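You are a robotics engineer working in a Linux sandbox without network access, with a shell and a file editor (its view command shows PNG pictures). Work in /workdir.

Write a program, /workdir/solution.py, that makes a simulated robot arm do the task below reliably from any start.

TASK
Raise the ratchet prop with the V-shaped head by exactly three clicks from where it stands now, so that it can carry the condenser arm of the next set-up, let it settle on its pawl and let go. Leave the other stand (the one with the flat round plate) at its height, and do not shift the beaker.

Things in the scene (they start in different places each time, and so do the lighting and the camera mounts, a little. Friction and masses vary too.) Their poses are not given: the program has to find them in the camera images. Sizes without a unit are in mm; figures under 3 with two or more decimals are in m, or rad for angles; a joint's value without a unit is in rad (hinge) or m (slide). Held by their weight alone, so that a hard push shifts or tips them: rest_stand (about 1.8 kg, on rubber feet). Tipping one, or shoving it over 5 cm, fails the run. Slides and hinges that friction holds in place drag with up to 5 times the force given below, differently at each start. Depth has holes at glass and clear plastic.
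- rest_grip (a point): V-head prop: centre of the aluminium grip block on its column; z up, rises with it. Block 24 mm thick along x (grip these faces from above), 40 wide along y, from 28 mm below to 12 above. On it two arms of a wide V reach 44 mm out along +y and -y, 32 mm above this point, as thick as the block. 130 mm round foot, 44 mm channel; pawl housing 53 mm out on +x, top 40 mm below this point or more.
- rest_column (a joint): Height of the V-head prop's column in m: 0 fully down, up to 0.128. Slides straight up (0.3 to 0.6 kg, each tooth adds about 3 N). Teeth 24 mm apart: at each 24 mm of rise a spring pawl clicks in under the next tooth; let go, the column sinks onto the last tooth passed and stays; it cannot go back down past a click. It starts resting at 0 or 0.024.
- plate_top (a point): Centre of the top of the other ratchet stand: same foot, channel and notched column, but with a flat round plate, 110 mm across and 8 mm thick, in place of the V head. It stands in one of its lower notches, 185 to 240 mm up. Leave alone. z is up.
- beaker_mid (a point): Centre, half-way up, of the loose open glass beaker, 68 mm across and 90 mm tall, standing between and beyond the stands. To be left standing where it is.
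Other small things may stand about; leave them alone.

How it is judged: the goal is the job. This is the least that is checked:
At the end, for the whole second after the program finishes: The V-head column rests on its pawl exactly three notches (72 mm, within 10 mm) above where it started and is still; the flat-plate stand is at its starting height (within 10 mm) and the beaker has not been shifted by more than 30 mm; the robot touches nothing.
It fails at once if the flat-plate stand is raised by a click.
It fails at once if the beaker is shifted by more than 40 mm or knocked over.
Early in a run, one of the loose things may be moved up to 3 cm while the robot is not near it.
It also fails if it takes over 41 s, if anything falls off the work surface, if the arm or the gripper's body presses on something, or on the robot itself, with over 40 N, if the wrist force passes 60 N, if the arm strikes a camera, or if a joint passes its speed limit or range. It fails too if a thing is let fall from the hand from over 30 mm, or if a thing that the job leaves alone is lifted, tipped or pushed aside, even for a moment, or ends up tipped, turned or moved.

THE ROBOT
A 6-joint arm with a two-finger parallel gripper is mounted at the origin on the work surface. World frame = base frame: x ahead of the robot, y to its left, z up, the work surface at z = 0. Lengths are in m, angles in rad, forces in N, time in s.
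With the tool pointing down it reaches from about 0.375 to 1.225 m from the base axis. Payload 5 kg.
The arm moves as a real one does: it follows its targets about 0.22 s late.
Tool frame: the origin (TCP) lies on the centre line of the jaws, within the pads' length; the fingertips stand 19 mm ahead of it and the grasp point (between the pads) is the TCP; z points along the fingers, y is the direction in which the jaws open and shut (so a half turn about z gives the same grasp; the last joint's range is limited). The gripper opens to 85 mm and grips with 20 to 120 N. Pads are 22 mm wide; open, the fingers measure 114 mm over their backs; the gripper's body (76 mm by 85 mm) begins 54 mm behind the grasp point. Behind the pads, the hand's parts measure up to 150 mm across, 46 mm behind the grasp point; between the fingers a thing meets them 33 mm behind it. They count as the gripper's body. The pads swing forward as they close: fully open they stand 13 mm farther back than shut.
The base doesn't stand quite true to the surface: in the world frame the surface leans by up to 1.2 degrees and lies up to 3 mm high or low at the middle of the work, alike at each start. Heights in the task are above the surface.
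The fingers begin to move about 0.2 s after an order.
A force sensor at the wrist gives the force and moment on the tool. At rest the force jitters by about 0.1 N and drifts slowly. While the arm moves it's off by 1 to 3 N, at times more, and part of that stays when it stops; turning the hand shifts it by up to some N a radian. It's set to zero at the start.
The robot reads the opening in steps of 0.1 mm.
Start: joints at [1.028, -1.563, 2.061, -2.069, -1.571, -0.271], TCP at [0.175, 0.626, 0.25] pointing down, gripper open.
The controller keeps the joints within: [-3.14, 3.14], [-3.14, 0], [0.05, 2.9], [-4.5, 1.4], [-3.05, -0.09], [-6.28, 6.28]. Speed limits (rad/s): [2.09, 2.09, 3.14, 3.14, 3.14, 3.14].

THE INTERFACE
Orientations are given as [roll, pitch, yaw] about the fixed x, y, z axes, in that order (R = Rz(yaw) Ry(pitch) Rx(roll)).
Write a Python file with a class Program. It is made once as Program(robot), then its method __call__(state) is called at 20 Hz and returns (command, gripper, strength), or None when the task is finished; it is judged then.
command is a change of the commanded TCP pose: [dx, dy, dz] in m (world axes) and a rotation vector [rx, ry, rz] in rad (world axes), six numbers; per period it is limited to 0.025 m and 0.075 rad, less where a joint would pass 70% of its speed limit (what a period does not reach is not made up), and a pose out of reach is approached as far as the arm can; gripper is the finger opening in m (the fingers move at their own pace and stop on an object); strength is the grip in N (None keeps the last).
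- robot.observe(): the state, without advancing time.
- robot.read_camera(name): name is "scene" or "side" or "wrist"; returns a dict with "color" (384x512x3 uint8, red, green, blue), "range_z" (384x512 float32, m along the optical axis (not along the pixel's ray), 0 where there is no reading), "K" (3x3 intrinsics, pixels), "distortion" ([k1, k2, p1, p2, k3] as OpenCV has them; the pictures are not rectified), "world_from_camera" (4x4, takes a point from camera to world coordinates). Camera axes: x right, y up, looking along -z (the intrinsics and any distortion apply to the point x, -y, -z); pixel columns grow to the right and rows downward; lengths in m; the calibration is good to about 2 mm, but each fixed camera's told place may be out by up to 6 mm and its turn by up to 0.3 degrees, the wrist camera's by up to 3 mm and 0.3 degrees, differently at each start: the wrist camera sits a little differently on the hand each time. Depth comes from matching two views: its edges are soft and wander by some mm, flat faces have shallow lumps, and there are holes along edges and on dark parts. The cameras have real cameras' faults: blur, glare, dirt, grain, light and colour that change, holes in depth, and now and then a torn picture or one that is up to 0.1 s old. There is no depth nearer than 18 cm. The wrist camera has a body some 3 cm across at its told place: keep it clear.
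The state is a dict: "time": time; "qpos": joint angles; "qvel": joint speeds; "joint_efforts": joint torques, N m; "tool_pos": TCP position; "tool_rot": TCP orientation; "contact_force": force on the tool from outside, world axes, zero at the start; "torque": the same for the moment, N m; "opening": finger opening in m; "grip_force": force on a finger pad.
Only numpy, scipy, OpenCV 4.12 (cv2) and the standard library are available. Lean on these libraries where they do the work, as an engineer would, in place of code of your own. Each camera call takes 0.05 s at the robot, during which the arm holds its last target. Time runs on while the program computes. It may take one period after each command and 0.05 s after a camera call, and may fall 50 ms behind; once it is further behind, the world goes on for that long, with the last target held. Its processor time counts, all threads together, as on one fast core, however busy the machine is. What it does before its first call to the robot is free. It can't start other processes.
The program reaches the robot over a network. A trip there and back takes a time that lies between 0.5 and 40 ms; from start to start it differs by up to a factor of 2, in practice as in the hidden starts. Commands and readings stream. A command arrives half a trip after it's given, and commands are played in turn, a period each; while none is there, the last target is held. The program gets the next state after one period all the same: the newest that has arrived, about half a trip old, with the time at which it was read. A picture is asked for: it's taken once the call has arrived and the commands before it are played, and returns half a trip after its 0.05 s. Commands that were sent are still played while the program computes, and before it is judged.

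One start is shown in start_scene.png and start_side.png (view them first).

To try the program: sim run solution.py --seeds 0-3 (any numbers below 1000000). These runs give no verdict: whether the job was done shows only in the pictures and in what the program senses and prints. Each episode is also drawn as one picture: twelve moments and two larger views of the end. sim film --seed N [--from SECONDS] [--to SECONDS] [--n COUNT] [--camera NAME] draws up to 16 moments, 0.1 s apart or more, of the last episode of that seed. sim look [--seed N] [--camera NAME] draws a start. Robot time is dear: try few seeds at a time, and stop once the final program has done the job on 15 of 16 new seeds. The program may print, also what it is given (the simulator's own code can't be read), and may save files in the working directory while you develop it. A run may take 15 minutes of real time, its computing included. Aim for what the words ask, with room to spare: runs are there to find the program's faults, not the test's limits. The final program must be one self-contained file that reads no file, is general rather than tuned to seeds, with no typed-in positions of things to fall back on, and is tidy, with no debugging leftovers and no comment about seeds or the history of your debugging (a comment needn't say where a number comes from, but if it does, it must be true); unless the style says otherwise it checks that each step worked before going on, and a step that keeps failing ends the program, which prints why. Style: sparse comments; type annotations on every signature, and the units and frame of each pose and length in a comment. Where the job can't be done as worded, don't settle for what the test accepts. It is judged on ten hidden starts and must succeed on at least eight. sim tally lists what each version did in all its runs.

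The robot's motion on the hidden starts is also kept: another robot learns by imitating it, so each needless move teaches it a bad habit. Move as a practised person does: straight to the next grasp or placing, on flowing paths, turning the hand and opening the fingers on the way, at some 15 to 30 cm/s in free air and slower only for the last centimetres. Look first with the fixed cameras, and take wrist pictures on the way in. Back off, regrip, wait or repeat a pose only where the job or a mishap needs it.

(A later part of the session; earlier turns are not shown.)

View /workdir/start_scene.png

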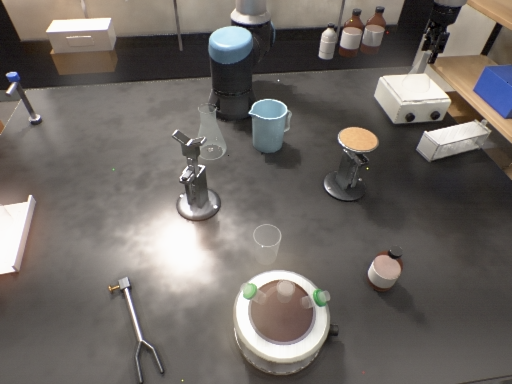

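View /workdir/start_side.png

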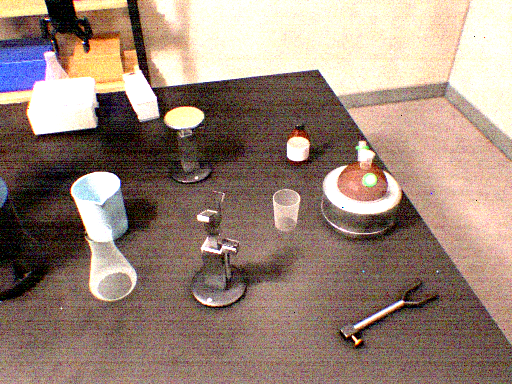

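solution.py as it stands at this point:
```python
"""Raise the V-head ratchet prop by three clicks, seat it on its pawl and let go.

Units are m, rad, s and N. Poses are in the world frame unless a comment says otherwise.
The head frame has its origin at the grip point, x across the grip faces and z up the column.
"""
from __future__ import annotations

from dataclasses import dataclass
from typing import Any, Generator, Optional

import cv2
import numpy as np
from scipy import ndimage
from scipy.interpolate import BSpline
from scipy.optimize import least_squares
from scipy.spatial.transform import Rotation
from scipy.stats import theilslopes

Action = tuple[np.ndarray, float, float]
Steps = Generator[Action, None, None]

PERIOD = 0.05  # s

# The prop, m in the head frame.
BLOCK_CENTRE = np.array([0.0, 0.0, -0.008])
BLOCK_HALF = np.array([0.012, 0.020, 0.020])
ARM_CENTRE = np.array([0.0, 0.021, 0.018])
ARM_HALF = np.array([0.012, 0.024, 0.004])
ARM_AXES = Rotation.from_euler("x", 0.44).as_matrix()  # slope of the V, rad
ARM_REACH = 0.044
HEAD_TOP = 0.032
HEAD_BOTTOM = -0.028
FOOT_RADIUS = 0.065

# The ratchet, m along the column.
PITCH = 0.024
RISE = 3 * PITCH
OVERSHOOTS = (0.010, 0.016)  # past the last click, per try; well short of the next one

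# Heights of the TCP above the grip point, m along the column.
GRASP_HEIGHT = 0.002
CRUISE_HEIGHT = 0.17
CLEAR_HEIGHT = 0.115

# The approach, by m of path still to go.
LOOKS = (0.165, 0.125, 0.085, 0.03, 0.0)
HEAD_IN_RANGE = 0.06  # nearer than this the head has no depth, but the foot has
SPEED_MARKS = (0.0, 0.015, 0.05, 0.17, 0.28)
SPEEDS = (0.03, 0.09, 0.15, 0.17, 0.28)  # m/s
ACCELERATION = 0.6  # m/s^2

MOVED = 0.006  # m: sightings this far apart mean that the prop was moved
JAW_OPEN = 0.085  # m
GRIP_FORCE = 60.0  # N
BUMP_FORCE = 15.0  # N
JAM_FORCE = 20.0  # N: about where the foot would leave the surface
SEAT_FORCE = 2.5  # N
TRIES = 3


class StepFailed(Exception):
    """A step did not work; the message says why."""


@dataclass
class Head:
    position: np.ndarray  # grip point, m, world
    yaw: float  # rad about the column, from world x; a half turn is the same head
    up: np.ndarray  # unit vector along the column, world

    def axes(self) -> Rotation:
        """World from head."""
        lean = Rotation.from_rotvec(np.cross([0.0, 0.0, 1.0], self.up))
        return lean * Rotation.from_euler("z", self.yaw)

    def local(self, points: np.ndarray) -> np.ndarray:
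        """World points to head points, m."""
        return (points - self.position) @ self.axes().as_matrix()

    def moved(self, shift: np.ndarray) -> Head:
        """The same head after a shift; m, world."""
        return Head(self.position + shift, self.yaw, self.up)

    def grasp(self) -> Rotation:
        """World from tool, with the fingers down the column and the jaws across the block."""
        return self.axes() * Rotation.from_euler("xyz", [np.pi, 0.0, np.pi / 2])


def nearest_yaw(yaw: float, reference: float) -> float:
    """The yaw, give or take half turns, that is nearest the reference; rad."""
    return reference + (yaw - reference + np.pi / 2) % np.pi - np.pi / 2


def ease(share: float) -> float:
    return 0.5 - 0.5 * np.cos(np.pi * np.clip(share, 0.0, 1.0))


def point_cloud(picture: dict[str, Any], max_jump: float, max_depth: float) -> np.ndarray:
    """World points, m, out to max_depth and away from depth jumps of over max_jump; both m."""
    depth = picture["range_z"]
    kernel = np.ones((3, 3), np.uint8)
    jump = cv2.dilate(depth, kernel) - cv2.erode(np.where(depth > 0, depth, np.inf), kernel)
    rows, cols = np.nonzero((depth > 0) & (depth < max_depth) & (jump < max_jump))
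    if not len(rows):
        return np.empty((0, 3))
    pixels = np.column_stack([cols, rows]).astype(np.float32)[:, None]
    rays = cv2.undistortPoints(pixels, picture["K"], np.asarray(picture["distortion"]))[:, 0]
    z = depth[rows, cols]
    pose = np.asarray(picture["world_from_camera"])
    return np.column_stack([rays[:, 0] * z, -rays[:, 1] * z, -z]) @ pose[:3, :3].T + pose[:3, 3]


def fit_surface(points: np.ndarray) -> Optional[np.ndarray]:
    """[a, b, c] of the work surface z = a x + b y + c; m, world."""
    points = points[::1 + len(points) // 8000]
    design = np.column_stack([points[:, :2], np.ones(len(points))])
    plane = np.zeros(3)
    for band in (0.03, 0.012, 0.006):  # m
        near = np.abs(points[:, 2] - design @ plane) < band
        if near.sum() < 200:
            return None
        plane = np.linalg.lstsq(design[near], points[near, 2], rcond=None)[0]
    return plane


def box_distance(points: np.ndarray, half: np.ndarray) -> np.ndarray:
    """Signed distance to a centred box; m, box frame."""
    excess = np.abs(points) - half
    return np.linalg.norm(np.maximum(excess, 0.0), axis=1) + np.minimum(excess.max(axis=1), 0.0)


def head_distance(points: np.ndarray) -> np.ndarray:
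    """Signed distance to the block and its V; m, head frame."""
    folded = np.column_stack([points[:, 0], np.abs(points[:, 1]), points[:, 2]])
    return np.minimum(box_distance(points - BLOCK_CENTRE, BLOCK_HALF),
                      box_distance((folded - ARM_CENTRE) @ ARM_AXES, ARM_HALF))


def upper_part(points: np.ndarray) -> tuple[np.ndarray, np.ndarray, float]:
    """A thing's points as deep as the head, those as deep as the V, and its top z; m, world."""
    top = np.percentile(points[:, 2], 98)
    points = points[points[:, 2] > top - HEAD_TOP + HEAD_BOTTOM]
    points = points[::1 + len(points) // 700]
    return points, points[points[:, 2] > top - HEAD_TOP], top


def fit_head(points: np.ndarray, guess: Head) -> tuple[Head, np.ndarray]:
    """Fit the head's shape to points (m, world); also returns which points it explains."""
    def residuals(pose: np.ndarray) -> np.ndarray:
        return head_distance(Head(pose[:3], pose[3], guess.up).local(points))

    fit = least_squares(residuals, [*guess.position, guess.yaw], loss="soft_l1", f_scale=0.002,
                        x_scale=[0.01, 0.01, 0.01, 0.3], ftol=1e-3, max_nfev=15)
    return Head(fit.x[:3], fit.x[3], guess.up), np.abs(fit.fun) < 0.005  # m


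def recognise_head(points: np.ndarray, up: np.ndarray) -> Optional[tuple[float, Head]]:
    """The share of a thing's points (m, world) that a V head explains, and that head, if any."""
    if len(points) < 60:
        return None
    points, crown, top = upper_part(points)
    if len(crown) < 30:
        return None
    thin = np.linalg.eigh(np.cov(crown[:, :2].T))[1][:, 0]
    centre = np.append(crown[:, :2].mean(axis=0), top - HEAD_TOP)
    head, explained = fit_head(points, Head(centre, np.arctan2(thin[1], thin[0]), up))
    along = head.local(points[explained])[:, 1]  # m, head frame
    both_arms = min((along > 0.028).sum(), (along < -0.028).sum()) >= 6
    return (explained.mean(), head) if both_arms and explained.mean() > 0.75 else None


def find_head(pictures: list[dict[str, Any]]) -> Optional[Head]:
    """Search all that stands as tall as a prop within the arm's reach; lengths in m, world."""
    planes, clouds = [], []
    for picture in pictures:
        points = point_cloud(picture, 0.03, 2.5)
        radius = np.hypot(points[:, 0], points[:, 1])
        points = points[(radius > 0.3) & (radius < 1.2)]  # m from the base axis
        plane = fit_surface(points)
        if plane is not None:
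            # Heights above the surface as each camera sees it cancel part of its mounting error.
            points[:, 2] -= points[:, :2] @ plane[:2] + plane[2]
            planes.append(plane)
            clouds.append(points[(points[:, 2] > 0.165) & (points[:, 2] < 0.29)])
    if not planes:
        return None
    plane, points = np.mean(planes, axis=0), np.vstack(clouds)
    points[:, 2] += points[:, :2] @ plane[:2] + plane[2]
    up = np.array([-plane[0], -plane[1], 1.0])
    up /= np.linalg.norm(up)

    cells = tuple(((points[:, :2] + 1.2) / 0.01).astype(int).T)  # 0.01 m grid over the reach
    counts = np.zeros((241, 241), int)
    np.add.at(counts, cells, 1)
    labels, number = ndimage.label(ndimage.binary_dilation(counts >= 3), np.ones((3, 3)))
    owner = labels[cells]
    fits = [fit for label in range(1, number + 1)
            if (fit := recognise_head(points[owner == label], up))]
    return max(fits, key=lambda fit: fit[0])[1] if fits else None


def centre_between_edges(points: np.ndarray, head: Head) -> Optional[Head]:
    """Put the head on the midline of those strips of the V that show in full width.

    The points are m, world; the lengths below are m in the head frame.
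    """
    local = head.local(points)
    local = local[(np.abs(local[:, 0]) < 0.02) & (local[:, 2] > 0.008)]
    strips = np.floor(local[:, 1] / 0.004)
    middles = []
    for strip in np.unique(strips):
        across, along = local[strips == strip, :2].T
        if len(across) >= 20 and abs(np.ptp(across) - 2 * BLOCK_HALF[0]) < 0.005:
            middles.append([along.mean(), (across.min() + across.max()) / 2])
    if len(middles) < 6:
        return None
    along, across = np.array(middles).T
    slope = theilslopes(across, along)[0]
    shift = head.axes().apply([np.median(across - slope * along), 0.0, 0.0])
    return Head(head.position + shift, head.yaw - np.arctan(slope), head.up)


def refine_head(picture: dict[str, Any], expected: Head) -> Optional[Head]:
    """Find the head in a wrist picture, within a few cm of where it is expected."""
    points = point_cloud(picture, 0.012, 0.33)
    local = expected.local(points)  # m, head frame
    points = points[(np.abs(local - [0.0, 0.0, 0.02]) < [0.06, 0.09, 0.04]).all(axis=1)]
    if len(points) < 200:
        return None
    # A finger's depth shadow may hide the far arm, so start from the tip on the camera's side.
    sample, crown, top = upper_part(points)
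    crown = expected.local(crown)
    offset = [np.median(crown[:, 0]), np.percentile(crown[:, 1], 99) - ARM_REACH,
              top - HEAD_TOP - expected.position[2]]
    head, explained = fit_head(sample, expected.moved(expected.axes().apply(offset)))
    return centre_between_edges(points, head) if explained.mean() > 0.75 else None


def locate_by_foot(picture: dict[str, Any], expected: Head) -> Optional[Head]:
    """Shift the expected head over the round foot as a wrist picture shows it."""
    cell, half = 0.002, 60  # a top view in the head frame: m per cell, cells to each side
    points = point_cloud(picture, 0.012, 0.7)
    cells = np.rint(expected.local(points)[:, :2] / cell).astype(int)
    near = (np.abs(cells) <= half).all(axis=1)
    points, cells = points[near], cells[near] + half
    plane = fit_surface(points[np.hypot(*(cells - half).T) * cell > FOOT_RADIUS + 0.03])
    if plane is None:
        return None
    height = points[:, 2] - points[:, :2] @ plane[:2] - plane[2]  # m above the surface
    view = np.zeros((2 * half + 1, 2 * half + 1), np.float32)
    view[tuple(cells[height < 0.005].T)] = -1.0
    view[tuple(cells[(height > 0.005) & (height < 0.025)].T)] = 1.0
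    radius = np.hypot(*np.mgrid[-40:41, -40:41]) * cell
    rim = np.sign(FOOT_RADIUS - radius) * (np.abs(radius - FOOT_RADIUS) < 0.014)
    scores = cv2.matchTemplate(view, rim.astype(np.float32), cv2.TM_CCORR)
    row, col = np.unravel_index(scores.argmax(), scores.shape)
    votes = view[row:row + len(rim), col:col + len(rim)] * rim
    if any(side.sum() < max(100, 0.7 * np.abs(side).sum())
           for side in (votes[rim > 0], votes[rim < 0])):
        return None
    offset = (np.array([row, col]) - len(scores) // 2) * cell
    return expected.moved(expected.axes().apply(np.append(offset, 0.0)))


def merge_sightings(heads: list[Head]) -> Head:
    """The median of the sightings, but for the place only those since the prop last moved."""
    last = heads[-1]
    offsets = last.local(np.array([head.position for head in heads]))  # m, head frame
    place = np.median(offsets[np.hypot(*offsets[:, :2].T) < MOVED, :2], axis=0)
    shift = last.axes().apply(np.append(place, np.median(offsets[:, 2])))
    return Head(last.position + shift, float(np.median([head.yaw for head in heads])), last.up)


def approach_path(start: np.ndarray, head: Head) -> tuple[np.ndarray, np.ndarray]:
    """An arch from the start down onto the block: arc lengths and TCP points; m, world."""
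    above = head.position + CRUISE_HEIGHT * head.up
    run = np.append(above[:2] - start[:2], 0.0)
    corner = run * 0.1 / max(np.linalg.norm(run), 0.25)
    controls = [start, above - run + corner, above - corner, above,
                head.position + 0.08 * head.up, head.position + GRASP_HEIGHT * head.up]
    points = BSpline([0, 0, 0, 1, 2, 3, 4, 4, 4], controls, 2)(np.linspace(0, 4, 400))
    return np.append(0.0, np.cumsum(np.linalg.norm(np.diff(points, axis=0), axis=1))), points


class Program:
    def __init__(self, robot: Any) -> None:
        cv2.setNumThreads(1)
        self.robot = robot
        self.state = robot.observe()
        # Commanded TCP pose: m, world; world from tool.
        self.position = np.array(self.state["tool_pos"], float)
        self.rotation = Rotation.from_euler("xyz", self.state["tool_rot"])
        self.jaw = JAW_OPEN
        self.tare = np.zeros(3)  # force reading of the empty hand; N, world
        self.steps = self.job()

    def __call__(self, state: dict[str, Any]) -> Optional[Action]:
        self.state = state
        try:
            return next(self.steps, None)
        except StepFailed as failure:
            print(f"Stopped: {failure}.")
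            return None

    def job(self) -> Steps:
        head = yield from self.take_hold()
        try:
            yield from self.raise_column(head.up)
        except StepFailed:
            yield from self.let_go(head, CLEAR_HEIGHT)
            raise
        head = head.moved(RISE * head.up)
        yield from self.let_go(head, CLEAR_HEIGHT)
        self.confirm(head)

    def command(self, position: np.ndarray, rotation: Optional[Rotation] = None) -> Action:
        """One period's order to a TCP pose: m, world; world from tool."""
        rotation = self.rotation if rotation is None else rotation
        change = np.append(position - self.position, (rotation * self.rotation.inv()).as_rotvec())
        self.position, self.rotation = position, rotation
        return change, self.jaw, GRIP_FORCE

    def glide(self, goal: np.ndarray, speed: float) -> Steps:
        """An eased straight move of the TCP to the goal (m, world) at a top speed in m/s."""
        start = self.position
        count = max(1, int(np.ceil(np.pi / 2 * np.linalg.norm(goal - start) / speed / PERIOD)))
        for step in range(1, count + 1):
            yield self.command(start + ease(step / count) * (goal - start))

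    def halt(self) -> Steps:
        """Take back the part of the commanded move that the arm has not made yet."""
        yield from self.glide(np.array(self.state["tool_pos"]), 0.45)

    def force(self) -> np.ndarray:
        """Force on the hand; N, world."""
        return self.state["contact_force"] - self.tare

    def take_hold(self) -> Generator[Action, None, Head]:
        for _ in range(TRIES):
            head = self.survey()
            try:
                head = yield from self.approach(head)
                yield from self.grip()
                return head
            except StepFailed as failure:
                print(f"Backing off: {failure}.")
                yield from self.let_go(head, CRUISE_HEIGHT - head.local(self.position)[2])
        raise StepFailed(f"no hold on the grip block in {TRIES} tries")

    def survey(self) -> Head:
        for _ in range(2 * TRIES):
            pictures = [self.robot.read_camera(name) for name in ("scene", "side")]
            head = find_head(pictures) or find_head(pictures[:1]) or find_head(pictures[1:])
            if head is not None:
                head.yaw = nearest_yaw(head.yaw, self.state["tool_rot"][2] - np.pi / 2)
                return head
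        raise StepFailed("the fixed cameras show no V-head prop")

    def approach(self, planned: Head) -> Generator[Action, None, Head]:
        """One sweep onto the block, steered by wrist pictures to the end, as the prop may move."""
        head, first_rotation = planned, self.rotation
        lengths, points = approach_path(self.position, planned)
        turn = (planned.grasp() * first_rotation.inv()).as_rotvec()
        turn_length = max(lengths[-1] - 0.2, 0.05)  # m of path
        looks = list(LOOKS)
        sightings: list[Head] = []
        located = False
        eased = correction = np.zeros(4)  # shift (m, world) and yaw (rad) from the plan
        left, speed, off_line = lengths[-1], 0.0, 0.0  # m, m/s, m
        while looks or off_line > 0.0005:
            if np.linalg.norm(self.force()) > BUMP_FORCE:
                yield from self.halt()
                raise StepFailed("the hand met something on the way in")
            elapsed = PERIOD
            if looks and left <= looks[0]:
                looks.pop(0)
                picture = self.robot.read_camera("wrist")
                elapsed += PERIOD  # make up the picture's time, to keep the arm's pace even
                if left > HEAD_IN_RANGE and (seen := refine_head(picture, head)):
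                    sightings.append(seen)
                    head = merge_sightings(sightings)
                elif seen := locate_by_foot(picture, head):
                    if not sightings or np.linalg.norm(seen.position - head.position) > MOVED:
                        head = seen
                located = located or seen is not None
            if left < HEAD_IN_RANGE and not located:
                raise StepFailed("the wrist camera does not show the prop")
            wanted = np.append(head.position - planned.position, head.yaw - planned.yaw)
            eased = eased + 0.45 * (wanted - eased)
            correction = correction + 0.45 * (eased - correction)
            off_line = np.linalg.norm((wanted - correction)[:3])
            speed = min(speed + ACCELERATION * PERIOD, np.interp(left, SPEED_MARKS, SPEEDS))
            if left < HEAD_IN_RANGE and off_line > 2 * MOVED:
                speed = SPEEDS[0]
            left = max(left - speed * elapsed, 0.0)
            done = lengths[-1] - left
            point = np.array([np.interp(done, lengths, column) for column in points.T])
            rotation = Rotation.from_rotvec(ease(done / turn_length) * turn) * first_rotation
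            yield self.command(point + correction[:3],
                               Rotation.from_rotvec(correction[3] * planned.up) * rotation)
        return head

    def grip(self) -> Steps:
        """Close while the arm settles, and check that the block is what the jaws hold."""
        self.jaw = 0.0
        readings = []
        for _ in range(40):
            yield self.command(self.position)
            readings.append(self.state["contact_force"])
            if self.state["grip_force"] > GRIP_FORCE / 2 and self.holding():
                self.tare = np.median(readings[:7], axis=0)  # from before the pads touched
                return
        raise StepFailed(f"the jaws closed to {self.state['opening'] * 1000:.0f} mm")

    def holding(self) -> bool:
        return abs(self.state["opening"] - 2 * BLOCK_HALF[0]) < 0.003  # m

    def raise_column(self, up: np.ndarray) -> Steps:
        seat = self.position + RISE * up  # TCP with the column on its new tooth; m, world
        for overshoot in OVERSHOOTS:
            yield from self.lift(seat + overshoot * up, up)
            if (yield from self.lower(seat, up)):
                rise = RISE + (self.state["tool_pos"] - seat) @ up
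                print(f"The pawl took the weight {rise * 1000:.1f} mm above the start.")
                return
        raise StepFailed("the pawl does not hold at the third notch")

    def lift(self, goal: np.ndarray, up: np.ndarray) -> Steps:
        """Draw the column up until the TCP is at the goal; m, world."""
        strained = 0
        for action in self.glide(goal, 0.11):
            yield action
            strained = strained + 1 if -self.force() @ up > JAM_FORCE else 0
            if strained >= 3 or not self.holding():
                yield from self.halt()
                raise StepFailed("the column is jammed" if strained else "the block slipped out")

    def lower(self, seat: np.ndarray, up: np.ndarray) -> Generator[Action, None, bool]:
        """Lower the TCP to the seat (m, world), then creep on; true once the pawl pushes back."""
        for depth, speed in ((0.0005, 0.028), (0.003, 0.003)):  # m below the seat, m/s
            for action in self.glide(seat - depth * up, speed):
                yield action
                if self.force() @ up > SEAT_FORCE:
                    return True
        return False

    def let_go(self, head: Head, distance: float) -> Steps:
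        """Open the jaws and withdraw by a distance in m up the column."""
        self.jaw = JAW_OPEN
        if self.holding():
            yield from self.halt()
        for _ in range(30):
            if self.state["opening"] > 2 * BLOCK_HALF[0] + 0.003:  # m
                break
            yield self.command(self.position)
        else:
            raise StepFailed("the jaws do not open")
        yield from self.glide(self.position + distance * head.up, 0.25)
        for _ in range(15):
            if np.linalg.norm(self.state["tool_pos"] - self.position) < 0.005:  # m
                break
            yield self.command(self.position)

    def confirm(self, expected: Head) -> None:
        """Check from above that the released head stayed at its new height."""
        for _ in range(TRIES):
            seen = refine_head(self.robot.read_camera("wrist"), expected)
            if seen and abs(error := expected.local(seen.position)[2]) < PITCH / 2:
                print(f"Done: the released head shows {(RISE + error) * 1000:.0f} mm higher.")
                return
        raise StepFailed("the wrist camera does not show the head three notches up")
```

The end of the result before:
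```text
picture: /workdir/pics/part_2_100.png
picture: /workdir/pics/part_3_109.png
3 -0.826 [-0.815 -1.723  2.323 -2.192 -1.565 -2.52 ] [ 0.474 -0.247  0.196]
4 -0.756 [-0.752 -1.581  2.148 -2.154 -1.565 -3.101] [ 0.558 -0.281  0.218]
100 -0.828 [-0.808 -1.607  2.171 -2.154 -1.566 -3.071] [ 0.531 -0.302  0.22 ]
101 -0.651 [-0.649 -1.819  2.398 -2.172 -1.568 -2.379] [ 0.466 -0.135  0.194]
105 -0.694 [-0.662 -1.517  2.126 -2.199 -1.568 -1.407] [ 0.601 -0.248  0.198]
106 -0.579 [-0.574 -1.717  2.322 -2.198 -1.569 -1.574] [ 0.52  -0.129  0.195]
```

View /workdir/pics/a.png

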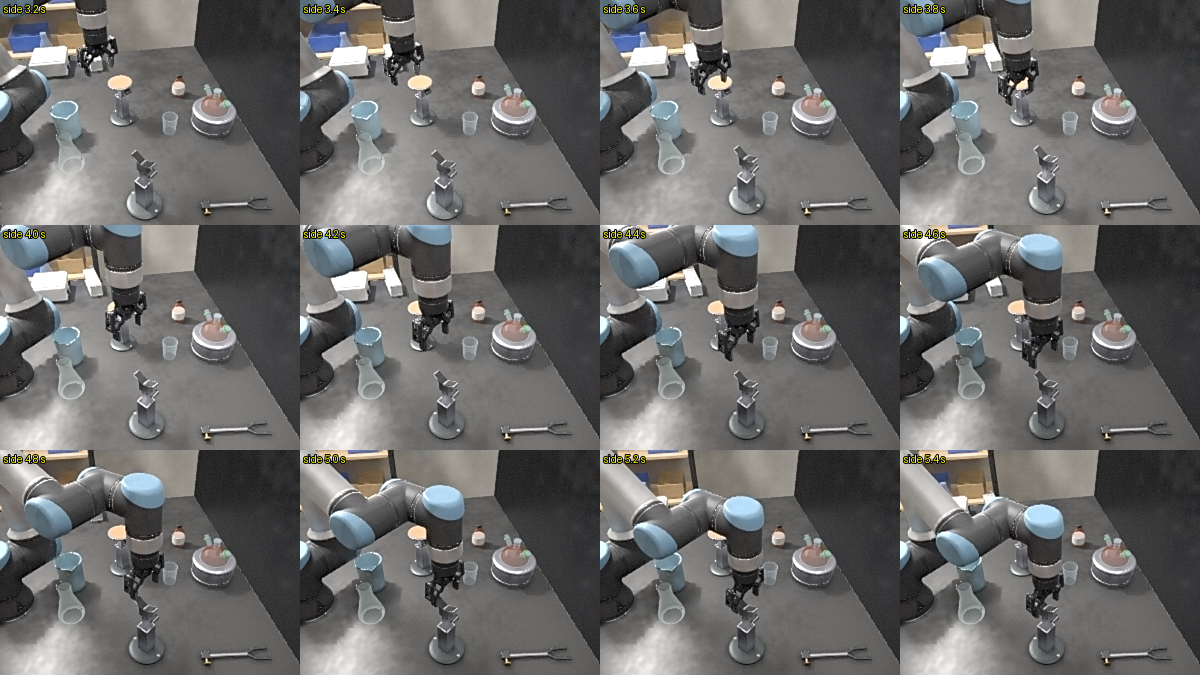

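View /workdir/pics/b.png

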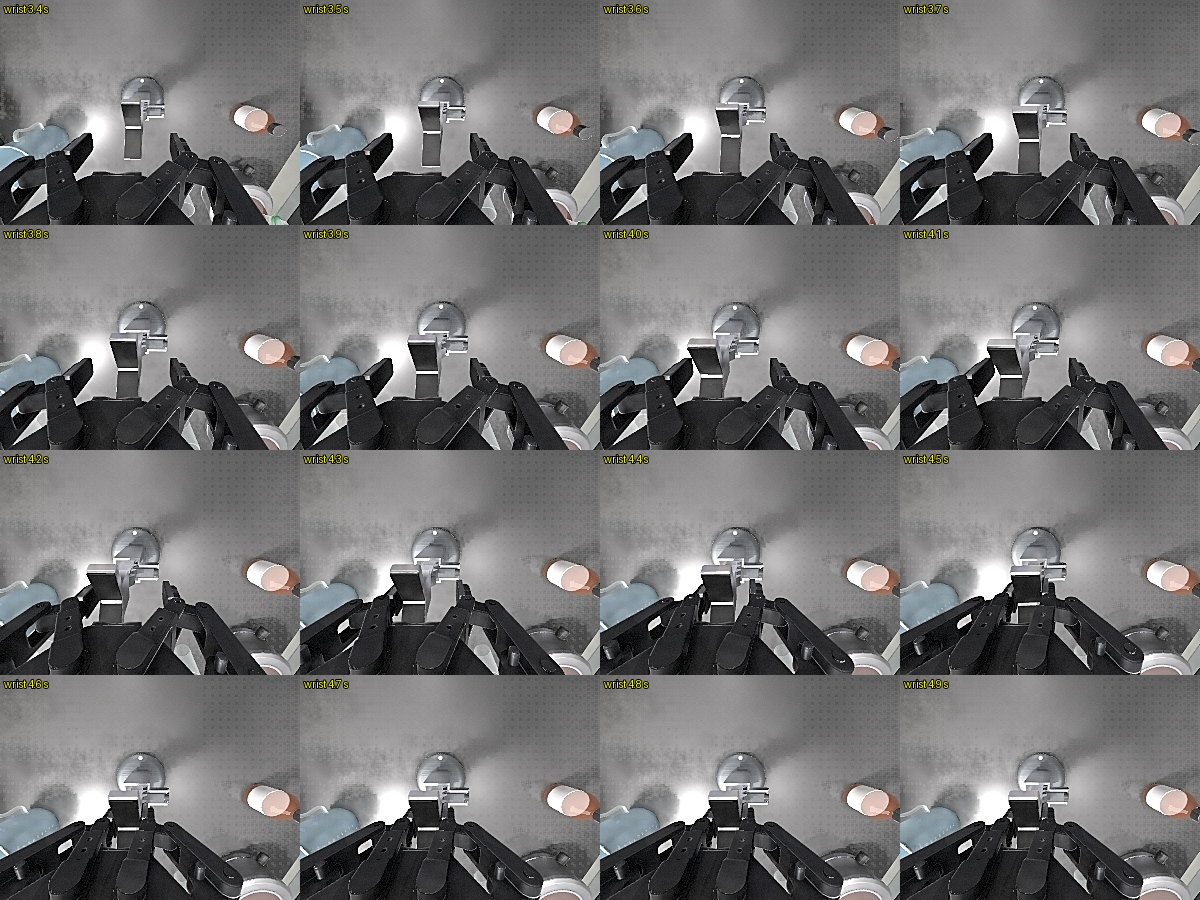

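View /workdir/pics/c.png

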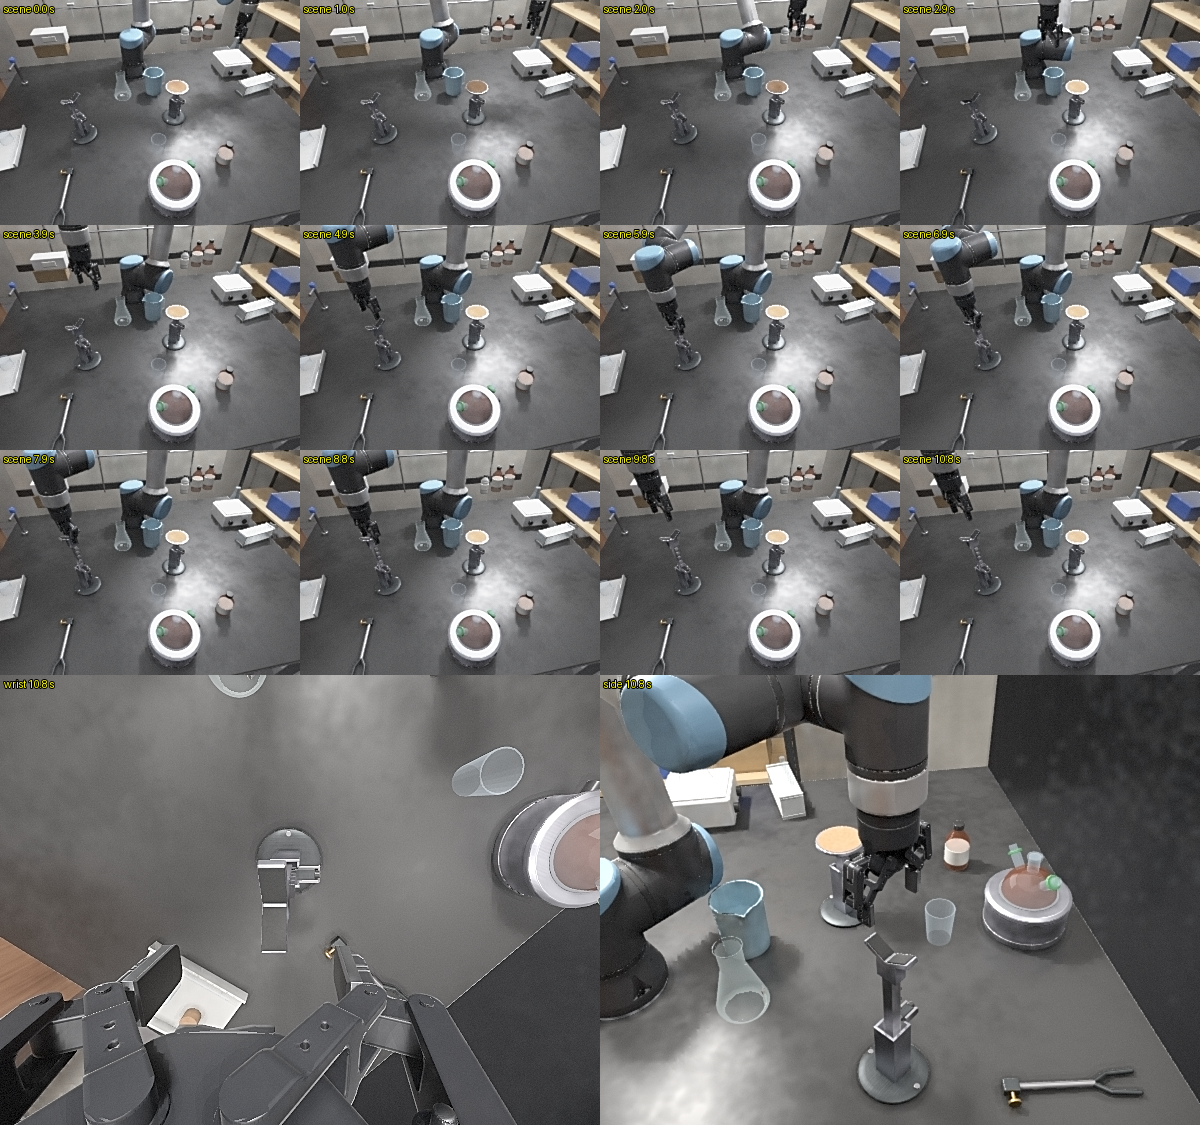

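```bash
cd /workdir; export OMP_NUM_THREADS=1; cat > jug.py <<'E'
import pickle,numpy as np,solution as S,cv2
from scipy.optimize import least_squares as ls
from scipy.spatial.transform import Rotation as R
np.set_printoptions(precision=4,suppress=True)
ims=[]
for s in [4,100,101,105,106,5,6,7,8,102,103,104,107]:
    d=pickle.load(open(f'data/run{s}.pkl','rb'));out=[];im=np.zeros((500,1000,3),'u1')
    for (n,t,c),col in zip(d['pics'][:2],[(0,255,0),(255,128,255)]):
        P=S.point_cloud(c,.03,2.5);r=np.hypot(*P[:,:2].T);pl=S.fit_surface(P[(r>.3)&(r<1.2)])
        J=P[(np.hypot(P[:,0]-.225,P[:,1]-.1)<.09)&(P[:,2]>.09)];top=np.percentile(J[:,2],97);K=J[J[:,2]>top-.025]
        f=ls(lambda p:np.hypot(*(K[:,:2]-p[:2]).T)-p[2],[.225,.1,.05],loss='cauchy',f_scale=.002).x
        def cl(q):
            nn=np.array([-np.sin(q),np.cos(q),0]);Q=J-[0,0,.181];return np.sort(np.linalg.norm(Q-np.clip(Q@nn,0,.2)[:,None]*nn,axis=1))[4]
        out.append(f'{n} {f} top {top:.3f} ({top-pl@[.225,.1,1]:.3f}) d(-.73) {cl(-.73):.3f} d(-.68) {cl(-.68):.3f}')
        Q=P[(r<.34)&(P[:,2]>.05)&(P[:,2]<.3)];q=1.028
        for p in Q:
            if .09<p[2]<.2: cv2.circle(im,(int(250+p[1]*700),int(250+p[0]*700)),0,col)
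            a=p[:2]@[-np.sin(q),np.cos(q)]
            if a>0: cv2.circle(im,(int(520+a*1500),int(490-p[2]*1500)),0,col)
    print(s,*out,sep=' | ');ims.append(im)
cv2.imwrite('pics/a.png',np.vstack(ims[:2]))
L=pickle.load(open('data/run100.pkl','rb'))['log']+pickle.load(open('data/run103.pkl','rb'))['log']
q=np.array([l[0]['qpos'][0] for l in L]);p=np.array([l[0]['tool_pos'] for l in L]);z=R.from_euler('xyz',[l[0]['tool_rot'] for l in L]).as_matrix()[:,:,2];n=np.c_[-np.sin(q),np.cos(q),0*q]
print(np.linalg.lstsq(np.c_[q*0+1,(n*z).sum(1)],(n*p).sum(1),rcond=None)[:2])
E
python3 jug.py
```

View /workdir/pics/a.png

```text
4 | scene [0.2346 0.0942 0.0541] top 0.129 (0.134) d(-.73) 0.079 d(-.68) 0.086 | side [0.2329 0.0945 0.0536] top 0.126 (0.134) d(-.73) 0.078 d(-.68) 0.085
100 | scene [0.2471 0.0981 0.0533] top 0.135 (0.134) d(-.73) 0.077 d(-.68) 0.085 | side [0.2364 0.0937 0.0532] top 0.123 (0.136) d(-.73) 0.083 d(-.68) 0.090
101 | scene [0.2413 0.0956 0.0541] top 0.123 (0.133) d(-.73) 0.081 d(-.68) 0.088 | side [0.2348 0.0926 0.0536] top 0.120 (0.134) d(-.73) 0.085 d(-.68) 0.091
105 | scene [0.2374 0.0948 0.0526] top 0.133 (0.133) d(-.73) 0.077 d(-.68) 0.082 | side [0.241  0.0901 0.0516] top 0.129 (0.134) d(-.73) 0.084 d(-.68) 0.091
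Traceback (most recent call last):
  File "/workdir/jug.py", line 10, in <module>
    J=P[(np.hypot(P[:,0]-.225,P[:,1]-.1)<.09)&(P[:,2]>.09)];top=np.percentile(J[:,2],97);K=J[J[:,2]>top-.025]
                                                                ~~~~~~~~~~~~~^^^^^^^^^^^
IndexError: index -1 is out of bounds for axis 0 with size 0
```

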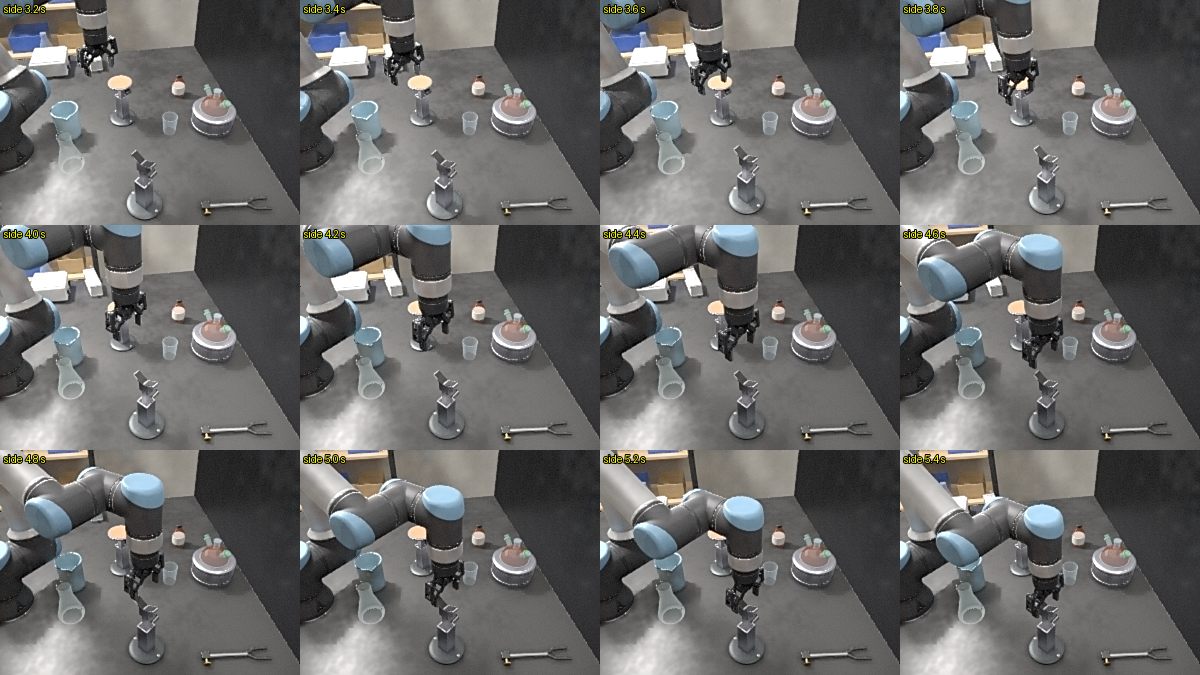

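```bash
cd /workdir; export OMP_NUM_THREADS=1; cat > jug.py <<'E'
import pickle,numpy as np,solution as S,cv2
from scipy.spatial.transform import Rotation as R
np.set_printoptions(precision=3,suppress=True,linewidth=200)
for s in [2,3,4,100,101,105,106,5,6,7,8,102,103,104,107]:
    d=pickle.load(open(f'data/run{s}.pkl','rb'));Ps=[]
    for n,t,c in d['pics'][:2]:
        P=S.point_cloud(c,.03,2.5);r=np.hypot(*P[:,:2].T);pl=S.fit_surface(P[(r>.3)&(r<1.2)]);P[:,2]-=P[:,:2]@pl[:2]+pl[2]
        Ps.append(P[(r<.3)&(P[:,2]>.1)&(P[:,2]<.28)])
    def D(P,q):
        nn=np.array([-np.sin(q),np.cos(q),0]);Q=P-[0,0,.188];return np.linalg.norm(Q-np.clip(Q@nn,0,.2)[:,None]*nn,axis=1)
    o=[]
    for P in Ps+[np.vstack(Ps)]:
        P=P[(np.hypot(*P[:,:2].T)>.14)&(D(P,1.028)>.15)]
        o.append([next((q for q in np.arange(1.02,-1.5,-.01) if (D(P,q)<rr).sum()>=8),-9) for rr in(.08,.088)])
    print(s,np.array(o).ravel(),len(P))
for s in [4,100,105,3]:
    L=pickle.load(open(f'data/run{s}.pkl','rb'))['log']
    print(s,' '.join('%.3f:%.1f'%(l[0]['qpos'][0],l[0]['joint_efforts'][0]) for l in L if l[0]['qpos'][0]<-.58 and l[0]['time']<4.6))
L=sum([pickle.load(open(f'data/run{s}.pkl','rb'))['log'] for s in (100,103,3)],[])
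q=np.array([l[0]['qpos'][0] for l in L]);p=np.array([l[0]['tool_pos'] for l in L]);z=R.from_euler('xyz',[l[0]['tool_rot'] for l in L]).as_matrix()[:,:,2];n=np.c_[-np.sin(q),np.cos(q),0*q]
print(np.linalg.lstsq(np.c_[q*0+1,(n*z).sum(1)],(n*p).sum(1),rcond=None)[:2])
E
python3 jug.py
```

```text
2 [-0.7  -0.64 -0.75 -0.7  -0.7  -0.64] 1268
3 [-9 -9 -9 -9 -9 -9] 0
4 [-0.75 -0.69 -0.72 -0.67 -0.71 -0.66] 1368
100 [-0.76 -0.7  -0.73 -0.68 -0.73 -0.68] 1393
101 [-0.74 -0.69 -0.73 -0.68 -0.72 -0.67] 1411
105 [-0.76 -0.69 -0.77 -0.71 -0.76 -0.69] 1319
106 [-9 -9 -9 -9 -9 -9] 0
5 [-0.79 -0.73 -0.74 -0.69 -0.74 -0.68] 1354
6 [-0.77 -0.71 -0.77 -0.72 -0.76 -0.7 ] 1264
7 [-0.71 -0.65 -0.73 -0.68 -0.71 -0.65] 1336
8 [-0.78 -0.73 -0.78 -0.73 -0.77 -0.71] 1304
102 [-0.74 -0.68 -0.76 -0.7  -0.73 -0.67] 1276
103 [-0.77 -0.71 -0.69 -0.64 -0.69 -0.64] 1489
104 [-0.76 -0.71 -0.7  -0.64 -0.7  -0.64] 1481
107 [-0.8  -0.74 -0.73 -0.68 -0.73 -0.67] 1430
4 -0.581:2.7 -0.599:2.6 -0.616:2.6 -0.633:3.0 -0.648:3.4 -0.663:3.5 -0.676:3.6 -0.688:3.4 -0.700:3.3 -0.710:3.2 -0.720:3.2 -0.728:3.3 -0.745:6.9 -0.750:4.8 -0.753:2.9 -0.755:2.8 -0.756:2.9 -0.756:2.1 -0.756:1.7 -0.755:1.0
100 -0.591:3.1 -0.611:3.0 -0.630:2.9 -0.649:2.8 -0.666:2.6 -0.683:2.5 -0.699:2.4 -0.714:2.7 -0.729:3.0 -0.742:3.2 -0.755:3.2 -0.766:3.2 -0.777:3.1 -0.787:2.9 -0.796:2.8 -0.804:2.9 -0.819:6.3 -0.824:5.5 -0.827:6.5 -0.828:7.0 -0.824:0.8 -0.822:0.6
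105 -0.590:2.7 -0.604:3.1 -0.617:3.2 -0.629:3.2 -0.641:3.2 -0.651:3.1 -0.661:3.0 -0.669:3.0 -0.687:7.2 -0.692:6.9 -0.694:8.6 -0.694:8.4 -0.687:0.4 -0.683:0.2 -0.680:0.1
3 -0.582:3.8 -0.607:3.8 -0.630:3.6 -0.653:4.0 -0.674:4.4 -0.693:4.6 -0.712:4.7 -0.728:4.6 -0.744:4.4 -0.758:4.1 -0.771:4.0 -0.782:3.9 -0.793:4.1 -0.812:7.3 -0.817:5.5 -0.822:3.7 -0.824:3.4 -0.826:2.8 -0.826:2.1 -0.825:1.8 -0.824:1.2 -0.823:0.8 -0.822:0.6 -0.821:0.7
(array([0.174, 0.271]), array([0.]))
```

```bash
cd /workdir; export OMP_NUM_THREADS=1; cp solution.py v7.bak; cat > ed3.py <<'E'
s=open('solution.py').read()
def between(a,b,new):
    global s
    i=s.index(a); j=s.index(b,i) if b else len(s)
    s=s[:i]+new+s[j:]
def rep(a,b):
    global s
    assert a in s,a
    s=s.replace(a,b)
between("# Heights of the TCP","class StepFailed",'''# The robot, m. Its shoulder housing is a level capsule that sticks out to the arm's left.
SHOULDER_HEIGHT = 0.188  # above the surface
SHOULDER_LENGTH = 0.2  # from the base axis
SHOULDER_CLEARANCE = 0.089  # radius, with room to spare
WRIST_OFFSET = 0.174  # of the wrist, to the left of the arm's plane through the base axis
HAND_LENGTH = 0.271  # from the wrist to the TCP
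NEAREST_DEPTH = 0.187  # along the wrist camera's axis, with room to spare

# Distances of the TCP from the grasp, m back along the tool's axis.
CRUISE_DISTANCE = 0.17
CLEAR_DISTANCE = 0.115

# The approach, by m of path still to go.
LOOKS = (0.165, 0.125, 0.085, 0.03, 0.0)
CLOSE_IN = 0.06
SPEED_MARKS = (0.0, 0.015, 0.05, 0.17, 0.28)
SPEEDS = (0.03, 0.09, 0.15, 0.17, 0.28)  # m/s
REACH_TIME = 4.0  # s: shorter reaches are made more slowly
SLOWEST_REACH = 0.16  # m/s
ACCELERATION = 0.6  # m/s^2
STEER_LIMIT = 0.03  # rad per period

MOVED = 0.006  # m: sightings this far apart mean that the prop was moved
JAW_OPEN = 0.085  # m
JAW_ON_BLOCK = (0.021, 0.036)  # m; a leaning hand holds the block askew
GRIP_FORCE = 35.0  # N: light enough for askew pads not to twist the prop off its foot
BUMP_FORCE = 15.0  # N
JAM_FORCE = 20.0  # N: about where the foot would leave the surface
SEAT_FORCE = 2.5  # N
TRIES = 3


''')
between("    def grasp(self)","def nearest_yaw",'''
@dataclass
class Grasp:
    position: np.ndarray  # TCP, m, world
    rotation: Rotation  # world from tool

    def behind(self, distance: float) -> np.ndarray:
        """The point a distance back along the tool's axis; m, world."""
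        return self.position - self.rotation.apply([0.0, 0.0, distance])


''')
between("def find_head","    points[:, 2] += points",'''def scan(picture: dict[str, Any]) -> Optional[Scan]:
    """The surface, and the points over it within reach: m; world x, y and height above it."""
    points = point_cloud(picture, 0.03, 2.5)
    points = points[np.hypot(points[:, 0], points[:, 1]) < 1.2]
    plane = fit_surface(points)
    if plane is None:
        return None
    # Heights above the surface as this camera sees it cancel part of its mounting error.
    points[:, 2] -= points[:, :2] @ plane[:2] + plane[2]
    return plane, points[(points[:, 2] > 0.09) & (points[:, 2] < 0.29)]


def find_turn_limit(scans: list[Scan], base_angle: float) -> float:
    """The lowest angle that the base can turn to before its shoulder nears a thing; rad."""
    def distances(points: np.ndarray, angle: float) -> np.ndarray:
        axis = arm_left(angle)
        along = np.clip(points @ axis, 0.0, SHOULDER_LENGTH)
        return np.linalg.norm(points - np.outer(along, axis), axis=1)

    # m from the shoulder's root, without the robot's own base and shoulder.
    things = np.vstack([points for _, points in scans]) - [0.0, 0.0, SHOULDER_HEIGHT]
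    radius = np.hypot(things[:, 0], things[:, 1])
    things = things[(radius > 0.14) & (radius < 0.3) & (distances(things, base_angle) > 0.15)]
    for angle in np.arange(base_angle, -np.pi / 2, -0.01):
        if (distances(things, angle) < SHOULDER_CLEARANCE).sum() >= 8:
            return angle
    return -np.pi / 2


def find_head(scans: list[Scan]) -> Optional[Head]:
    """Search all that stands as tall as a prop, away from the base; lengths in m, world."""
    if not scans:
        return None
    plane = np.mean([plane for plane, _ in scans], axis=0)
    points = np.vstack([points for _, points in scans])
    points = points[(np.hypot(points[:, 0], points[:, 1]) > 0.3) & (points[:, 2] > 0.165)]
''')
rep("Steps = Gen","Scan = tuple[np.ndarray, np.ndarray]\nSteps = Gen")
rep("def ease(",'''def arm_left(base_angle: float) -> np.ndarray:
    """Unit vector, world, to the left of the arm's plane at a base angle in rad."""
    return np.array([-np.sin(base_angle), np.cos(base_angle), 0.0])


def ease(''')
rep('''    points = point_cloud(picture, 0.012, 0.33)
''','''    pose = np.asarray(picture["world_from_camera"])
    tip = expected.position + expected.axes().apply([0.0, ARM_REACH, HEAD_TOP])  # m, world
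    if (pose[:3, 3] - tip) @ pose[:3, 2] < NEAREST_DEPTH:
        return None
    points = point_cloud(picture, 0.012, 0.36)
''')
between("def approach_path","    run = ",'''def plan_grasp(head: Head, turn_limit: float) -> Grasp:
    """Jaws across the block from above, leaning only to keep the base within its limit in rad."""
    left = arm_left(turn_limit)
    shortfall = max((WRIST_OFFSET - left @ head.position) / HAND_LENGTH - left @ head.up, 0.0)
    # Sines of the lean along the head's axes; along y is preferred, as the pads then stay flat.
    gain = head.axes().inv().apply(left)[:2]
    lean = gain * [1.0, 9.0]
    lean *= shortfall / (lean @ gain)
    if abs(lean[1]) > 0.5:
        lean[1] = np.copysign(0.5, lean[1])
        lean[0] = (shortfall - lean[1] * gain[1]) / gain[0]
    if abs(lean[0]) > 0.45:
        raise StepFailed("the prop cannot be reached without the shoulder hitting something")
    back = np.append(lean, np.sqrt(1.0 - lean @ lean))
    tilt = Rotation.align_vectors([back], [[0.0, 0.0, 1.0]])[0]
    # A leaning hand takes a shallower hold, to stay off the V; m, head frame.
    shallow = min(np.linalg.norm(lean) / 0.1, 1.0) * (0.007 * back + [0.0, 0.0, 0.004])
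    position = head.position + head.axes().apply(shallow + [0.0, 0.0, 0.002])
    return Grasp(position, head.axes() * tilt * Rotation.from_euler("xyz", [np.pi, 0, np.pi / 2]))


def approach_path(start: np.ndarray, grasp: Grasp) -> tuple[np.ndarray, np.ndarray]:
    """An arch from the start down to the grasp: arc lengths and TCP points; m, world."""
    above = grasp.behind(CRUISE_DISTANCE)
''')
rep("head.position + 0.08 * head.up, head.position + GRASP_HEIGHT * head.up]","grasp.behind(0.08), grasp.position]")
rep("        self.steps = self.job()","        self.turn_limit = -np.pi  # lowest base angle that is safe; rad\n        self.steps = self.job()")
between("        except StepFailed:\n            yield from self.let_go","    def command",'''        except StepFailed:
            yield from self.let_go(CLEAR_DISTANCE)
            raise
        yield from self.let_go(CLEAR_DISTANCE)
        self.confirm(head.moved(RISE * head.up))

''')
rep("                yield from self.let_go(head, CRUISE_HEIGHT - head.local(self.position)[2])","                height = head.local(self.position)[2]  # m above the grip point\n                yield from self.let_go(max(CRUISE_DISTANCE - height, 0.0))")
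between("            pictures = [self.robot","                head.yaw = nearest",'''            pictures = [self.robot.read_camera(name) for name in ("scene", "side")]
            scans = [found for picture in pictures if (found := scan(picture))]
            head = find_head(scans) or find_head(scans[:1]) or find_head(scans[1:])
            if head is not None:
                limit = find_turn_limit(scans, self.state["qpos"][0])
                self.turn_limit = max(self.turn_limit, limit)
''')
between("    def approach(","    def grip(",'''    def look(self, head: Head, sightings: list[Head]) -> Optional[Head]:
        """Update the head from a wrist picture: by its V, or by its foot when the V is too near."""
        picture = self.robot.read_camera("wrist")
        if seen := refine_head(picture, head):
            sightings.append(seen)
            return merge_sightings(sightings)
        seen = locate_by_foot(picture, head)
        if seen and sightings and np.linalg.norm(seen.position - head.position) < MOVED:
            return head
        return seen

    def approach(self, head: Head) -> Generator[Action, None, Head]:
        """One sweep onto the block, steered by wrist pictures to the end, as the prop may move."""
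        planned = plan_grasp(head, self.turn_limit)
        lengths, points = approach_path(self.position, planned)
        top_speed = max(lengths[-1] / REACH_TIME, SLOWEST_REACH)
        first_rotation = self.rotation
        turn = (planned.rotation * first_rotation.inv()).as_rotvec()
        turn_length = max(lengths[-1] - 0.2, 0.1)  # m of path
        looks = list(LOOKS)
        sightings: list[Head] = []
        located = False
        wanted = eased = correction = np.zeros(6)  # shift and turn from the plan; m, rad, world
        left, speed, settled = lengths[-1], 0.0, True  # m, m/s
        while looks or not settled:
            if np.linalg.norm(self.force()) > BUMP_FORCE:
                yield from self.halt()
                raise StepFailed("the hand met something on the way in")
            elapsed = PERIOD
            if looks and left <= looks[0]:
                looks.pop(0)
                elapsed += PERIOD  # make up the picture's time, to keep the arm's pace even
                if seen := self.look(head, sightings):
                    head, located = seen, True
                    grasp = plan_grasp(head, self.turn_limit)
                    wanted = np.append(grasp.position - planned.position,
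                                       (grasp.rotation * planned.rotation.inv()).as_rotvec())
            if left < CLOSE_IN and not located:
                raise StepFailed("the wrist camera does not show the prop")
            gap = wanted - eased
            eased = eased + gap / max(2.2, np.linalg.norm(gap[3:]) / STEER_LIMIT)
            correction = correction + (eased - correction) / 2.2
            off_line, off_angle = np.linalg.norm((wanted - correction).reshape(2, 3), axis=1)
            settled = off_line < 0.0005 and off_angle < 0.005  # m, rad
            speed = min(speed + ACCELERATION * PERIOD, top_speed,
                        np.interp(left, SPEED_MARKS, SPEEDS))
            if left < CLOSE_IN and off_line > 2 * MOVED:
                speed = SPEEDS[0]
            left = max(left - speed * elapsed, 0.0)
            done = lengths[-1] - left
            point = np.array([np.interp(done, lengths, column) for column in points.T])
            rotation = Rotation.from_rotvec(ease(done / turn_length) * turn) * first_rotation
            yield self.command(point + correction[:3],
                               Rotation.from_rotvec(correction[3:]) * rotation)
        return head

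''')
rep('abs(self.state["opening"] - 2 * BLOCK_HALF[0]) < 0.003  # m','JAW_ON_BLOCK[0] < self.state["opening"] < JAW_ON_BLOCK[1]')
between("    def let_go","        for _ in range(15)",'''    def let_go(self, distance: float) -> Steps:
        """Open the jaws and withdraw by a distance in m along the tool's axis."""
        self.jaw = JAW_OPEN
        free = JAW_ON_BLOCK[1]  # opening at which the pads are off the block; m
        if self.holding():
            free = self.state["opening"] + 0.003
            yield from self.halt()
        for _ in range(30):
            if self.state["opening"] > free:
                break
            yield self.command(self.position)
        else:
            raise StepFailed("the jaws do not open")
        yield from self.glide(Grasp(self.position, self.rotation).behind(distance), 0.25)
''')
open('solution.py','w').write(s)
h=open('harness.txt').read()
h=h.replace("_P=Program\n","_P=Program\n_th=_P.take_hold\ndef _t(self):\n    self.head=yield from _th(self)\n    return self.head\n_P.take_hold=_t\n").replace("dict(log","dict(lim=s.p.turn_limit,log")
open('harness.txt','w').write(h)
E
python3 ed3.py; awk 'length>100' solution.py
cat > chk.py <<'E'
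import pickle,numpy as np,solution as S,time
np.set_printoptions(precision=3,suppress=True)
def q1(g):
    w=g.behind(.271);return np.arctan2(w[1],w[0])-np.arcsin(.174/np.hypot(*w[:2]))
for s in [2,3,4,5,6,7,8]+list(range(100,108)):
    d=pickle.load(open(f'data/run{s}.pkl','rb'));t=time.process_time();sc=[S.scan(p[2]) for p in d['pics'][:2]];h=S.find_head(sc);h.yaw=S.nearest_yaw(h.yaw,-.27);lim=S.find_turn_limit(sc,1.028);g=S.plan_grasp(h,lim)
    print(s,h.position,h.up,'%.2f lim %.3f q1 %.3f'%(h.yaw,lim,q1(g)),h.local(g.behind(1))[:2],'%.2f'%(time.process_time()-t))
for p in([.53,-.3],[.45,-.3],[.45,-.33]):
  for y in(-.8,0,.4,.7,.9):
    h=S.Head(np.r_[p,.2],y,h.up)
    try:g=S.plan_grasp(h,-.67);print(p,y,h.local(g.behind(1))[:2],round(q1(g),3))
    except S.StepFailed as e:print(p,y,e)
E
python3 chk.py
```

```text
2 [0.484 0.188 0.212] [-0.02   0.005  1.   ] -0.67 lim -0.642 q1 0.032 [-0. -0.] 0.12
3 [ 0.452 -0.236  0.188] [-0.019  0.012  1.   ] 0.19 lim -1.571 q1 -0.833 [-0. -0.] 0.11
4 [ 0.538 -0.272  0.22 ] [-0.015  0.007  1.   ] 0.81 lim -0.652 q1 -0.649 [0.219 0.221] 0.09
5 [0.605 0.199 0.218] [-0.017  0.009  1.   ] -0.28 lim -0.672 q1 0.045 [-0. -0.] 0.11
6 [0.539 0.194 0.19 ] [-0.021  0.009  1.   ] -0.27 lim -0.692 q1 0.042 [-0. -0.] 0.11
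7 [0.527 0.23  0.191] [-0.016  0.008  1.   ] -0.80 lim -0.642 q1 0.108 [-0.  0.] 0.11
8 [0.516 0.242 0.212] [-0.018  0.012  1.   ] -0.67 lim -0.702 q1 0.136 [-0. -0.] 0.11
100 [ 0.521 -0.318  0.219] [-0.016  0.01   1.   ] 0.75 lim -0.672 q1 -0.667 [0.309 0.418] 0.09
101 [ 0.491 -0.135  0.19 ] [-0.019  0.011  1.   ] 0.17 lim -0.662 q1 -0.619 [-0.  0.] 0.11
102 [0.46  0.241 0.185] [-0.018  0.008  1.   ] -0.23 lim -0.662 q1 0.148 [-0. -0.] 0.12
103 [0.564 0.275 0.215] [-0.018  0.008  1.   ] 0.38 lim -0.632 q1 0.177 [-0. -0.] 0.10
104 [0.587 0.268 0.21 ] [-0.016  0.012  1.   ] -0.56 lim -0.642 q1 0.162 [-0.  0.] 0.11
105 [ 0.586 -0.273  0.202] [-0.017  0.009  1.   ] -0.75 lim -0.682 q1 -0.682 [-0.     0.065] 0.11
106 [ 0.493 -0.121  0.19 ] [-0.019  0.011  1.   ] -0.50 lim -1.571 q1 -0.592 [-0.  0.] 0.10
107 [0.601 0.304 0.185] [-0.018  0.011  1.   ] -0.87 lim -0.672 q1 0.213 [-0.  0.] 0.11
[0.53, -0.3] -0.8 [-0.004  0.302] -0.667
[0.53, -0.3] 0 [0.032 0.358] -0.666
[0.53, -0.3] 0.4 [0.093 0.456] -0.666
[0.53, -0.3] 0.7 [0.223 0.409] -0.666
[0.53, -0.3] 0.9 [0.3   0.002] -0.666
[0.45, -0.3] -0.8 [-0.007  0.488] -0.664
[0.45, -0.3] 0 [0.145 0.504] -0.663
[0.45, -0.3] 0.4 [0.277 0.504] -0.662
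[0.45, -0.3] 0.7 [0.392 0.504] -0.662
[0.45, -0.3] 0.9 the prop cannot be reached without the shoulder hitting something
[0.45, -0.33] -0.8 the prop cannot be reached without the shoulder hitting something
[0.45, -0.33] 0 [0.286 0.504] -0.662
[0.45, -0.33] 0.4 [0.377 0.504] -0.661
[0.45, -0.33] 0.7 the prop cannot be reached without the shoulder hitting something
[0.45, -0.33] 0.9 the prop cannot be reached without the shoulder hitting something
```

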